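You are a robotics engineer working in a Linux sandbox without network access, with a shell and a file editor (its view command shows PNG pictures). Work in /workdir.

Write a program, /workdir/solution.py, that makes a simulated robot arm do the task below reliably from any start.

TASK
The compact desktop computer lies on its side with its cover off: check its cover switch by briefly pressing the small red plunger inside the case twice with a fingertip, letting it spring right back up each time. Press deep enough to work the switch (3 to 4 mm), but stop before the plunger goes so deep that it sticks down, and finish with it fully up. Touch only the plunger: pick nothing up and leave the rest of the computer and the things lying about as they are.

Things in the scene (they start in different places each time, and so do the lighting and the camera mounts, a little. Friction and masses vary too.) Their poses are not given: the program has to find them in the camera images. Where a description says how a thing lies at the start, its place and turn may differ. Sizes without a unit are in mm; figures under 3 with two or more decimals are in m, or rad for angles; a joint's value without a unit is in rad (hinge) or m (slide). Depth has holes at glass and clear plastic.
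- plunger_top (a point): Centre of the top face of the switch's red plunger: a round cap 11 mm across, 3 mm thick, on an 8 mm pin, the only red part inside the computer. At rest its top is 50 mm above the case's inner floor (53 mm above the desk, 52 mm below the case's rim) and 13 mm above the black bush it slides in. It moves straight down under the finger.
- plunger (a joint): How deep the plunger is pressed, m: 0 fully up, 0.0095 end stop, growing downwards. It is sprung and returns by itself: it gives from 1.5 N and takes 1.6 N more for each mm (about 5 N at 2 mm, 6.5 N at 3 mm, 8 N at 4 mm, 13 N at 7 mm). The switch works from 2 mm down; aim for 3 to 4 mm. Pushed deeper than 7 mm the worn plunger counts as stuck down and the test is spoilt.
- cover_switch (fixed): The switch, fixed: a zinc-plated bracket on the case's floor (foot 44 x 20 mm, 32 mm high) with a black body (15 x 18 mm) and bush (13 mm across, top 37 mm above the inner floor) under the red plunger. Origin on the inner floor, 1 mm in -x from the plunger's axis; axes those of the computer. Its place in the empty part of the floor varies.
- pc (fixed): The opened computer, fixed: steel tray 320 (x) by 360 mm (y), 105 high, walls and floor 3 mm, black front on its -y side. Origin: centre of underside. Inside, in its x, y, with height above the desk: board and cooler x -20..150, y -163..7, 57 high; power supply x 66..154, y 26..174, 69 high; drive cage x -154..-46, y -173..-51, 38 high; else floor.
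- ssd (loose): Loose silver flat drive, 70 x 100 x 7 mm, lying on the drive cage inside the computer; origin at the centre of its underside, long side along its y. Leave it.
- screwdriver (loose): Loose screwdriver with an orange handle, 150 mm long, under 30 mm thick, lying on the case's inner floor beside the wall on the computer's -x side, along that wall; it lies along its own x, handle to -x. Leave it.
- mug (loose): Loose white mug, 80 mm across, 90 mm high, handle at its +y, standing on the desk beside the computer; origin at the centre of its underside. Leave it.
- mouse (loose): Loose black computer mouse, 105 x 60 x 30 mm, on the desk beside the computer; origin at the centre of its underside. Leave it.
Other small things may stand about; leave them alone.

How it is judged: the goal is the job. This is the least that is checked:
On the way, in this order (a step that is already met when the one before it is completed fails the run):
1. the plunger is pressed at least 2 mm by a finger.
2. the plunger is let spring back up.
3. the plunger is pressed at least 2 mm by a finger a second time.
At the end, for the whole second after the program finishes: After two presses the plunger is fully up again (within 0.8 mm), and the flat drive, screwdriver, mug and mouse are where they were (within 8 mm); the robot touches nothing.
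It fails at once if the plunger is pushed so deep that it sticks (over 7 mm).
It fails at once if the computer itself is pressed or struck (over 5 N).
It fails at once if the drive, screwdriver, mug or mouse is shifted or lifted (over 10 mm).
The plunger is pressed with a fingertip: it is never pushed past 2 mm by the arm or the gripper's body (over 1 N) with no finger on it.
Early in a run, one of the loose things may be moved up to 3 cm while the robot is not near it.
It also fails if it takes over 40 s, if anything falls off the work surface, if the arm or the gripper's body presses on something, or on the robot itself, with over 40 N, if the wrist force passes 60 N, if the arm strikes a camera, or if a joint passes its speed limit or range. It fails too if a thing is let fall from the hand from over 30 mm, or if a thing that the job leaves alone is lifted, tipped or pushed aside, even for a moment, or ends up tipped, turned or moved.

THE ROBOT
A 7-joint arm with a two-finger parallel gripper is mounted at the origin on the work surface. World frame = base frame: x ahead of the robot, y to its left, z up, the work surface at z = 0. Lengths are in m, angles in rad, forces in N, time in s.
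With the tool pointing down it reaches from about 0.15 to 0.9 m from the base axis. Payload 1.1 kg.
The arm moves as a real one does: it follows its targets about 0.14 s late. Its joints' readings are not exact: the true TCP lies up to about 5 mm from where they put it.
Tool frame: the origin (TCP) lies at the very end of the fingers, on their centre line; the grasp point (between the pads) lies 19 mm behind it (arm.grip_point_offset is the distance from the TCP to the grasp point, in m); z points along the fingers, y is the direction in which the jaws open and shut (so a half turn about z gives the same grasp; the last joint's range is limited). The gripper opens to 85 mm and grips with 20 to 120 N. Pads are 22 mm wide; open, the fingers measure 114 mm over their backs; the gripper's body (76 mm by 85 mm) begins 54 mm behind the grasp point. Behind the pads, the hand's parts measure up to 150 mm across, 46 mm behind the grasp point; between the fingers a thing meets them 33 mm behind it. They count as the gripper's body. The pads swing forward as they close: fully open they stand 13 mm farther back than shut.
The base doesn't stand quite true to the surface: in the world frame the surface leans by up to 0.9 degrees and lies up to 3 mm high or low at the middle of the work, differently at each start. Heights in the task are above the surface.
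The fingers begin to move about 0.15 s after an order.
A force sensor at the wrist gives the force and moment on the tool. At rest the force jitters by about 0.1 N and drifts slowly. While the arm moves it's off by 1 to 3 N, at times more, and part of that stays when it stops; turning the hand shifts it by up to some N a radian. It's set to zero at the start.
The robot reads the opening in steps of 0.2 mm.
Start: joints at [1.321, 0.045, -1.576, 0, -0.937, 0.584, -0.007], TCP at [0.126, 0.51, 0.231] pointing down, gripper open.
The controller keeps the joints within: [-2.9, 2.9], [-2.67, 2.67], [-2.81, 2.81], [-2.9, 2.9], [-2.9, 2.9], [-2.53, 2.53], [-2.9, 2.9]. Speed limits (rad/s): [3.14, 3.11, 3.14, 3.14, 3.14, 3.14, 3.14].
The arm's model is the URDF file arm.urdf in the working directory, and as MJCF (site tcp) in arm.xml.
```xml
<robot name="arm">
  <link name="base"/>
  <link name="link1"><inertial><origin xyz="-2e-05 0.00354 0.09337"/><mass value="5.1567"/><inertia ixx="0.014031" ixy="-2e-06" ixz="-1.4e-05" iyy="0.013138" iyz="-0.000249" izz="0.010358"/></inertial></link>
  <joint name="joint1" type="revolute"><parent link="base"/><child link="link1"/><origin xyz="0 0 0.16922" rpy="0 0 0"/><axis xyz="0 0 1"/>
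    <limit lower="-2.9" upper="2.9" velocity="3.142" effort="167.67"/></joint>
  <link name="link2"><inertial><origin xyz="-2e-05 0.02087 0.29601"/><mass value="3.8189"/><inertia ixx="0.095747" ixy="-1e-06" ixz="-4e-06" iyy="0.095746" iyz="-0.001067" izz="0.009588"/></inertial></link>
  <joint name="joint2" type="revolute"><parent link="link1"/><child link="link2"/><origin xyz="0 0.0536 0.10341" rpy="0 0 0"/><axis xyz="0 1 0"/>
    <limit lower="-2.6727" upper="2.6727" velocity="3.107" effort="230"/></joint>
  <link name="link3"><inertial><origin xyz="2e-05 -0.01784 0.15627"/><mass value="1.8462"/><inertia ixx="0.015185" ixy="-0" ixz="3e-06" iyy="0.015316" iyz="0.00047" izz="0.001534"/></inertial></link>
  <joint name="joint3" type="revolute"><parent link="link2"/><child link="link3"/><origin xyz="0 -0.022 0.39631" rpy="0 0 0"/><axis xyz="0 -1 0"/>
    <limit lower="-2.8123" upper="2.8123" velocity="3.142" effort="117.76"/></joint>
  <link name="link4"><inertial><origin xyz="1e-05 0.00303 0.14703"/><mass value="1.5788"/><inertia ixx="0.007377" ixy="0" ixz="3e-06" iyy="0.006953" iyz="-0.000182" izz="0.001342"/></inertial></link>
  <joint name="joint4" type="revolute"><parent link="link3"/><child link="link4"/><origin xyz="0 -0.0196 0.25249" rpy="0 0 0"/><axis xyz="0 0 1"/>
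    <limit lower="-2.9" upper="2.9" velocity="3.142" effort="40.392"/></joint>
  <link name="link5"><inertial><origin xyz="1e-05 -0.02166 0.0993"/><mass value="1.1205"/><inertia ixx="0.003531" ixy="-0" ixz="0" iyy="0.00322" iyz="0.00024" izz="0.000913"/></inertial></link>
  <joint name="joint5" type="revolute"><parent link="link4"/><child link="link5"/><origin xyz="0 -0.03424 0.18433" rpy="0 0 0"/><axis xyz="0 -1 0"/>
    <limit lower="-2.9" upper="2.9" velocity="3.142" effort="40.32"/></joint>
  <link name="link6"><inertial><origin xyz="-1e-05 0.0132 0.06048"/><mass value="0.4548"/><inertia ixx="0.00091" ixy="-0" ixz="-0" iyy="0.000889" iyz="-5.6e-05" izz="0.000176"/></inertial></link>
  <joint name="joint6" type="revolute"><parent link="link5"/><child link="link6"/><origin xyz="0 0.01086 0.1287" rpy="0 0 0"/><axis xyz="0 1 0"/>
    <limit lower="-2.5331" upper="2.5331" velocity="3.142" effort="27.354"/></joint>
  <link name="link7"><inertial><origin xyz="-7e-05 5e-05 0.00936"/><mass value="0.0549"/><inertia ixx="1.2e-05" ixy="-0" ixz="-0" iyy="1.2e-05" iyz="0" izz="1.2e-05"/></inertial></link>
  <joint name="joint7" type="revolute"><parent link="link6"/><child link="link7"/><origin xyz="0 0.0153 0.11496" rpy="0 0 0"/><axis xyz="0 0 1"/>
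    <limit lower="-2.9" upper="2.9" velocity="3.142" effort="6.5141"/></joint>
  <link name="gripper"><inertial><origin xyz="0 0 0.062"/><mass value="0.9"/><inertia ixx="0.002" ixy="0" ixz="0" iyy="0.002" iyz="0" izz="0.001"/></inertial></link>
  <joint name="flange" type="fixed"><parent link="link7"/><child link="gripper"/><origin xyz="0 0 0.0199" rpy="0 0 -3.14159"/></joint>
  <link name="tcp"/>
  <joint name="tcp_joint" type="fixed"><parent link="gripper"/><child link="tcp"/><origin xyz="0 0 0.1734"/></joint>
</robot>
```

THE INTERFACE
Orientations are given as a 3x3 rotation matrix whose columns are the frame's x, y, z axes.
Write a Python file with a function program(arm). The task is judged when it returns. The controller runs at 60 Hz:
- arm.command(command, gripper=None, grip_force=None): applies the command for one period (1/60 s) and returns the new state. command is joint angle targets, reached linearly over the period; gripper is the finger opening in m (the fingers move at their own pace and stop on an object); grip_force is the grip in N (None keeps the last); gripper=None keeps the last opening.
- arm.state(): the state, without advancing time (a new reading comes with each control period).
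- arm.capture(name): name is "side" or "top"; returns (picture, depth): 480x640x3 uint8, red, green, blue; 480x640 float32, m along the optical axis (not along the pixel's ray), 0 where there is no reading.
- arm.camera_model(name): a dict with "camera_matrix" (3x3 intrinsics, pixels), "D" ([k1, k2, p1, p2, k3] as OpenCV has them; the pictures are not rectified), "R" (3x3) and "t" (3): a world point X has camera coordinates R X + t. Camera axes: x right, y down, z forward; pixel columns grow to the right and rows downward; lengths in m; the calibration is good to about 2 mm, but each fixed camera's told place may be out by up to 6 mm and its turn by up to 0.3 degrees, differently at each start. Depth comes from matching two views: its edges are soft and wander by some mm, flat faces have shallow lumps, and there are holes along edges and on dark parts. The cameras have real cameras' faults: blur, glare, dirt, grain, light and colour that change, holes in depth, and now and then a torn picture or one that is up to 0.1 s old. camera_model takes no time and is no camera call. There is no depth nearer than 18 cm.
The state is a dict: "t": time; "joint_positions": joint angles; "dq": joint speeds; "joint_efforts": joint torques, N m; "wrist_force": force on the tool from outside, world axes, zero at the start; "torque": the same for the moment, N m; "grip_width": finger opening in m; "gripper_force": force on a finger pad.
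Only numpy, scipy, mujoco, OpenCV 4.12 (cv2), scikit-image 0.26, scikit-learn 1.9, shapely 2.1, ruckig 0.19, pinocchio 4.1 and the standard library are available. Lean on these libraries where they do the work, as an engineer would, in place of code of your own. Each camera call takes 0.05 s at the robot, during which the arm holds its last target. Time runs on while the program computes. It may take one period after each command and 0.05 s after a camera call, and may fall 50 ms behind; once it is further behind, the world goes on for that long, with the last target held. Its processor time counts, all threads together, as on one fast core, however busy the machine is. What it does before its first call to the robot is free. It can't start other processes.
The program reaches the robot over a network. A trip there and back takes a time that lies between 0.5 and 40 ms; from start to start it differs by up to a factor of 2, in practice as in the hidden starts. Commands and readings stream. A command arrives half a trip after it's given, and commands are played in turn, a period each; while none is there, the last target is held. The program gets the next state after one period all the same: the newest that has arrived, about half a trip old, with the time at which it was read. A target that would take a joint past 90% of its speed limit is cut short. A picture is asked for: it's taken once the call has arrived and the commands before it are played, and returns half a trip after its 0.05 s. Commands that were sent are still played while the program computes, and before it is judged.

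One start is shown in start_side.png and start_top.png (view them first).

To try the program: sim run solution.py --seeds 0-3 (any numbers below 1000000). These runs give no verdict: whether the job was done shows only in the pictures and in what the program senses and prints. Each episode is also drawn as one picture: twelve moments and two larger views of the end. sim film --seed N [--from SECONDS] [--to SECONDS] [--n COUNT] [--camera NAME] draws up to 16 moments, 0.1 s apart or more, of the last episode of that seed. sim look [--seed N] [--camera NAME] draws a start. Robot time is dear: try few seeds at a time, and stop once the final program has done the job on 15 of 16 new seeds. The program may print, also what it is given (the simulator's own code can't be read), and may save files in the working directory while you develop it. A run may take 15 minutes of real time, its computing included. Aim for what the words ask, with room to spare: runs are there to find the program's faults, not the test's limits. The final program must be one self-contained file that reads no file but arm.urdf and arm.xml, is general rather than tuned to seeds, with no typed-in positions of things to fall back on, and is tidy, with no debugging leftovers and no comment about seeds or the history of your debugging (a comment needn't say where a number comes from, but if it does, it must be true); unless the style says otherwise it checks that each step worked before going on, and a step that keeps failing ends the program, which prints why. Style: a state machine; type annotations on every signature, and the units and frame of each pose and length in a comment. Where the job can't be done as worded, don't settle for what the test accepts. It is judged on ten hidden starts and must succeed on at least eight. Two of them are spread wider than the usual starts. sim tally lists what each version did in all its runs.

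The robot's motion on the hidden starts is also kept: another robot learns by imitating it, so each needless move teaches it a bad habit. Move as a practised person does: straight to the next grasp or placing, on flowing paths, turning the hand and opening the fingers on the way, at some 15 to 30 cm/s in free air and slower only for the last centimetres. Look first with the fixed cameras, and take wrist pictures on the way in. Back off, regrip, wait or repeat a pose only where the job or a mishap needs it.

View /workdir/start_side.png

View /workdir/start_top.png

```bash
cd /workdir; ls -la; cat arm.xml; sim --help; nproc
```

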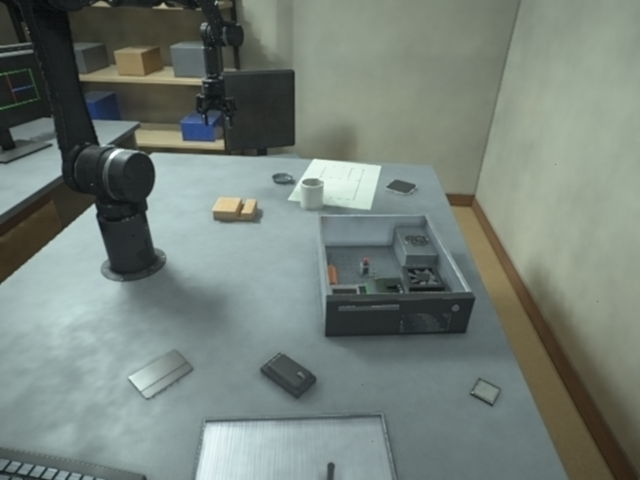

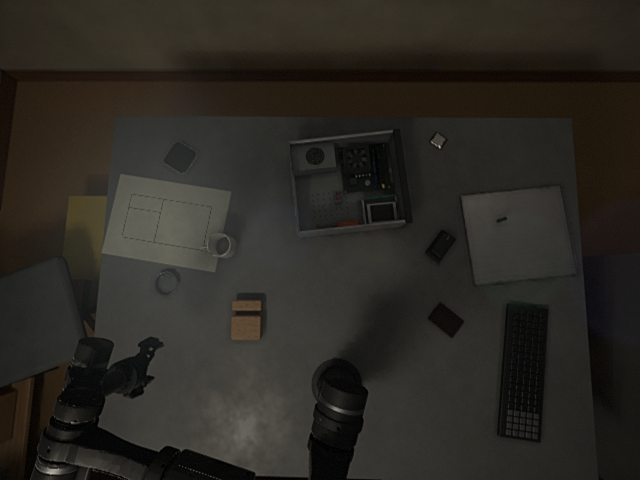

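```text
total 648
drwxr-xr-x  3 agent agent   4096 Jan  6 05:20 .
drwxr-xr-x 23 root  root    4096 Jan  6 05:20 ..
-rw-r--r--  1 agent agent   3468 Jan  1  1970 arm.urdf
-rw-r--r--  1 agent agent   2405 Jan  1  1970 arm.xml
drwxr-xr-x  2 agent agent   4096 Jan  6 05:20 pics
-rw-r--r--  1 agent agent 311827 Jan  1  1970 start_side.png
-rw-r--r--  1 agent agent 326017 Jan  1  1970 start_top.png
<mujoco model="arm">
  <compiler angle="radian" eulerseq="XYZ"/>
  <worldbody>
    <body name="link1" pos="0 0 0.16922" euler="0 0 0">
      <joint name="joint1" axis="0 0 1" range="-2.9 2.9" armature="4.3"/>
      <inertial pos="-2e-05 0.00354 0.09337" mass="5.1567" fullinertia="0.014031 0.013138 0.010358 -2e-06 -1.4e-05 -0.000249"/>
      <body name="link2" pos="0 0.0536 0.10341" euler="0 0 0">
        <joint name="joint2" axis="0 1 0" range="-2.6727 2.6727" armature="7.18"/>
        <inertial pos="-2e-05 0.02087 0.29601" mass="3.8189" fullinertia="0.095747 0.095746 0.009588 -1e-06 -4e-06 -0.001067"/>
        <body name="link3" pos="0 -0.022 0.39631" euler="0 0 0">
          <joint name="joint3" axis="0 -1 0" range="-2.8123 2.8123" armature="2.51"/>
          <inertial pos="2e-05 -0.01784 0.15627" mass="1.8462" fullinertia="0.015185 0.015316 0.001534 -0 3e-06 0.00047"/>
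          <body name="link4" pos="0 -0.0196 0.25249" euler="0 0 0">
            <joint name="joint4" axis="0 0 1" range="-2.9 2.9" armature="0.595"/>
            <inertial pos="1e-05 0.00303 0.14703" mass="1.5788" fullinertia="0.007377 0.006953 0.001342 0 3e-06 -0.000182"/>
            <body name="link5" pos="0 -0.03424 0.18433" euler="0 0 0">
              <joint name="joint5" axis="0 -1 0" range="-2.9 2.9" armature="0.262"/>
              <inertial pos="1e-05 -0.02166 0.0993" mass="1.1205" fullinertia="0.003531 0.00322 0.000913 -0 0 0.00024"/>
              <body name="link6" pos="0 0.01086 0.1287" euler="0 0 0">
                <joint name="joint6" axis="0 1 0" range="-2.5331 2.5331" armature="0.147"/>
                <inertial pos="-1e-05 0.0132 0.06048" mass="0.4548" fullinertia="0.00091 0.000889 0.000176 -0 -0 -5.6e-05"/>
                <body name="link7" pos="0 0.0153 0.11496" euler="0 0 0">
                  <joint name="joint7" axis="0 0 1" range="-2.9 2.9" armature="0.0121"/>
                  <inertial pos="-7e-05 5e-05 0.00936" mass="0.0549" fullinertia="1.2e-05 1.2e-05 1.2e-05 -0 -0 0"/>
                  <body name="gripper" pos="0 0 0.0199" euler="0 0 -3.14159">
                    <inertial pos="0 0 0.062" mass="0.9" diaginertia="0.002 0.002 0.001"/>
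                    <site name="tcp" pos="0 0 0.1734"/>
                  </body>
                </body>
              </body>
            </body>
          </body>
        </body>
      </body>
    </body>
  </worldbody>
</mujoco>usage: sim [-h] {run,look,film,tally} ...

positional arguments:
  {run,look,film,tally}

options:
  -h, --help            show this help message and exit
4
```

```bash
cd /workdir; sim run --help; sim look --help; sim film --help; mkdir -p data; cat > cap.py <<'E'
import numpy as np, pickle, glob
def program(arm):
    d={'s':arm.state()}
    for c in ('side','top'):
        d[c+'_m']=arm.camera_model(c)
        d[c]=[]
    for i in range(4):
        for c in ('side','top'): d[c].append(arm.capture(c))
    n=len(glob.glob('data/c*.pkl'))
    import hashlib
    h=hashlib.md5(np.array(d['top_m']['t']).tobytes()).hexdigest()[:6]
    pickle.dump(d,open(f'data/c{h}.pkl','wb'))
    print(h,d['s'],d['side_m'],d['top_m'])
E
sim run cap.py --seeds 0-3; ls data pics
```

```text
usage: sim run [-h] [--seeds SEEDS] [--film] program

positional arguments:
  program

options:
  -h, --help     show this help message and exit
  --seeds SEEDS
  --film
usage: sim look [-h] [--seed SEED] [--camera CAMERA]

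options:
  -h, --help       show this help message and exit
  --seed SEED
  --camera CAMERA
usage: sim film [-h] [--seed SEED] [--from START] [--to STOP] [--n N]
                [--camera CAMERA]

options:
  -h, --help       show this help message and exit
  --seed SEED
  --from START
  --to STOP
  --n N
  --camera CAMERA
seed 0: ran (1.82 s)
  peaks (forces smoothed over 0.04 s; joint_speed as a share of its limit): {'wrist_N': 0.02, 'joint_speed': 0.0}
  printed:
    014f3d {'t': 0.0, 'joint_positions': array([ 1.32148789e+00,  4.52002793e-02, -1.57651517e+00,  8.33812700e-05,
           -9.36928699e-01,  5.84360761e-01, -7.47515444e-03]), 'dq': array([-1.79085209e-03, -7.27758736e-04, -1.43685960e-03, -8.32853804e-05,
            8.06739573e-04,  2.62473263e-03,  3.17772731e-04]), 'joint_efforts': array([-4.13111691e-02, -2.99063556e+01,  2.13161818e+01, -7.04572124e-01,
            1.46641229e+00,  3.22819959e-02,  3.81650922e-03]), 'wrist_force': array([0., 0., 0.]), 'torque': array([-0.00140651, -0.00090978, -0.00211562]), 'gripper_force': 0.0, 'grip_width': 0.085476} {'camera_matrix': array([[426.42666667,   0.        , 319.5       ],
           [  0.        , 426.42666667, 239.5       ],
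           [  0.        ,   0.        ,   1.        ]]), 'D': array([-0.05,  0.06,  0.  ,  0.  ,  0.  ]), 'R': array([[ 0.99823743,  0.05877436,  0.00822223],
           [ 0.0373519 , -0.51455317, -0.85664454],
           [-0.04611797,  0.85544177, -0.51584156]]), 't': array([-0.51905278,  0.05477809,  1.16543311])} {'camera_matrix': array([[346.98      ,   0.        , 322.05333333],
           [  0.        , 346.98      , 235.42      ],
           [  0.        ,   0.        ,   1.        ]]), 'D': array([0., 0., 0., 0., 0.]), 'R': array([[-0.00733144, -0.99995271, -0.00638935],
           [-0.99169882,  0.00809089, -0.12832762],
           [ 0.12837325,  0.00539549, -0.99171125]]), 't': array([0.0378183 , 0.51946067, 1.13913904])}
seed 1: ran (1.86 s)
  peaks (forces smoothed over 0.04 s; joint_speed as a share of its limit): {'wrist_N': 0.06, 'joint_speed': 0.0}
  printed:
    ab956e {'t': 0.0, 'joint_positions': array([ 1.32150988e+00,  4.52109009e-02, -1.57651742e+00,  7.23208107e-05,
           -9.36927845e-01,  5.84406494e-01, -7.50673665e-03]), 'dq': array([-1.66760683e-03, -2.40479575e-05,  1.98236292e-03,  1.43272768e-03,
            1.73118877e-03,  1.93720724e-03,  4.97893966e-04]), 'joint_efforts': array([-2.95324130e-01, -2.29464905e+01,  2.68256799e+01, -7.41225972e-01,
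            1.52387677e+00,  1.01998917e-02,  3.76951582e-03]), 'wrist_force': array([0., 0., 0.]), 'torque': array([ 0.00208771, -0.00477659,  0.0014132 ]), 'gripper_force': 0.0, 'grip_width': 0.085476} {'camera_matrix': array([[426.42666667,   0.        , 319.5       ],
           [  0.        , 426.42666667, 239.5       ],
           [  0.        ,   0.        ,   1.        ]]), 'D': array([-0.05,  0.06,  0.  ,  0.  ,  0.  ]), 'R': array([[ 0.99852522,  0.04012957, -0.03656506],
           [-0.00937317, -0.53597121, -0.84418422],
           [-0.05347457,  0.84328197, -0.53480463]]), 't': array([-0.51532543,  0.08087885,  1.16441788])} {'camera_matrix': array([[346.98      ,   0.        , 322.05333333],
           [  0.        , 346.98      , 235.42      ],
           [  0.        ,   0.        ,   1.        ]]), 'D': array([0., 0., 0., 0., 0.]), 'R': array([[-2.00452172e-02, -9.99796171e-01, -2.40942405e-03],
           [-9.91911141e-01,  2.01891344e-02, -1.25318342e-01],
           [ 1.25341443e-01, -1.22098827e-04, -9.92113657e-01]]), 't': array([0.05929859, 0.51501412, 1.16125466])}
seed 2: ran (1.8 s)
  peaks (forces smoothed over 0.04 s; joint_speed as a share of its limit): {'wrist_N': 0.07, 'joint_speed': 0.0}
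  printed:
    0ee88a {'t': 0.0, 'joint_positions': array([ 1.32152375e+00,  4.52171038e-02, -1.57650609e+00,  8.09329044e-05,
           -9.36941320e-01,  5.84414844e-01, -7.49612374e-03]), 'dq': array([ 1.10361125e-03,  6.16783924e-04,  1.70836373e-03, -1.26358887e-03,
            8.08635914e-04,  1.16091882e-03,  2.32086828e-05]), 'joint_efforts': array([ 2.16064588e-02, -3.00051371e+01,  2.67352618e+01, -6.94583931e-01,
            1.45608485e+00,  3.79235329e-02, -6.54906259e-04]), 'wrist_force': array([0., 0., 0.]), 'torque': array([ 0.00052578,  0.00274305, -0.00149397]), 'gripper_force': 0.0, 'grip_width': 0.085476} {'camera_matrix': array([[426.42666667,   0.        , 319.5       ],
           [  0.        , 426.42666667, 239.5       ],
           [  0.        ,   0.        ,   1.        ]]), 'D': array([-0.05,  0.06,  0.  ,  0.  ,  0.  ]), 'R': array([[ 0.99869338,  0.04873129,  0.01538815],
           [ 0.03956922, -0.54684425, -0.83629878],
           [-0.032339  ,  0.83581495, -0.54805799]]), 't': array([-0.52856556,  0.04536583,  1.16324553])} {'camera_matrix': array([[346.98      ,   0.        , 322.05333333],
           [  0.        , 346.98      , 235.42      ],
           [  0.        ,   0.        ,   1.        ]]), 'D': array([0., 0., 0., 0., 0.]), 'R': array([[ 0.01445064, -0.99976054,  0.01643268],
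           [-0.99063676, -0.01654621, -0.13551768],
           [ 0.13575712, -0.0143205 , -0.99063865]]), 't': array([0.0270415 , 0.52234973, 1.16003354])}
seed 3: ran (1.82 s)
  peaks (forces smoothed over 0.04 s; joint_speed as a share of its limit): {'wrist_N': 0.05, 'joint_speed': 0.0}
  printed:
    c11f91 {'t': 0.0, 'joint_positions': array([ 1.32150126e+00,  4.52125283e-02, -1.57652158e+00,  7.27894259e-05,
           -9.36903062e-01,  5.84394534e-01, -7.49111608e-03]), 'dq': array([ 2.36323774e-04,  9.91620172e-04, -3.96278214e-04, -9.47905577e-04,
           -2.13048994e-05, -1.32392837e-03,  7.35186466e-05]), 'joint_efforts': array([ 3.25147006e-01, -2.98958618e+01,  2.67489922e+01, -6.40895710e-01,
            1.47020942e+00,  3.45225144e-02,  4.65279630e-03]), 'wrist_force': array([0., 0., 0.]), 'torque': array([-0.00138946, -0.00193161, -0.00295376]), 'gripper_force': 0.0, 'grip_width': 0.085476} {'camera_matrix': array([[426.42666667,   0.        , 319.5       ],
           [  0.        , 426.42666667, 239.5       ],
           [  0.        ,   0.        ,   1.        ]]), 'D': array([-0.05,  0.06,  0.  ,  0.  ,  0.  ]), 'R': array([[ 0.99832624,  0.05284059,  0.02350731],
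           [ 0.04778641, -0.52472736, -0.84992803],
           [-0.03257577,  0.84962878, -0.52637415]]), 't': array([-0.50572046,  0.05050708,  1.13577341])} {'camera_matrix': array([[346.98      ,   0.        , 322.05333333],
           [  0.        , 346.98      , 235.42      ],
           [  0.        ,   0.        ,   1.        ]]), 'D': array([0., 0., 0., 0., 0.]), 'R': array([[ 0.02345478, -0.99965655, -0.01168993],
           [-0.99276694, -0.02191276, -0.1180408 ],
           [ 0.1177441 ,  0.014374  , -0.99293993]]), 't': array([0.04874449, 0.49967268, 1.16548875])}
4 run
data:
c014f3d.pkl
c0ee88a.pkl
cab956e.pkl
cc11f91.pkl

pics:
```

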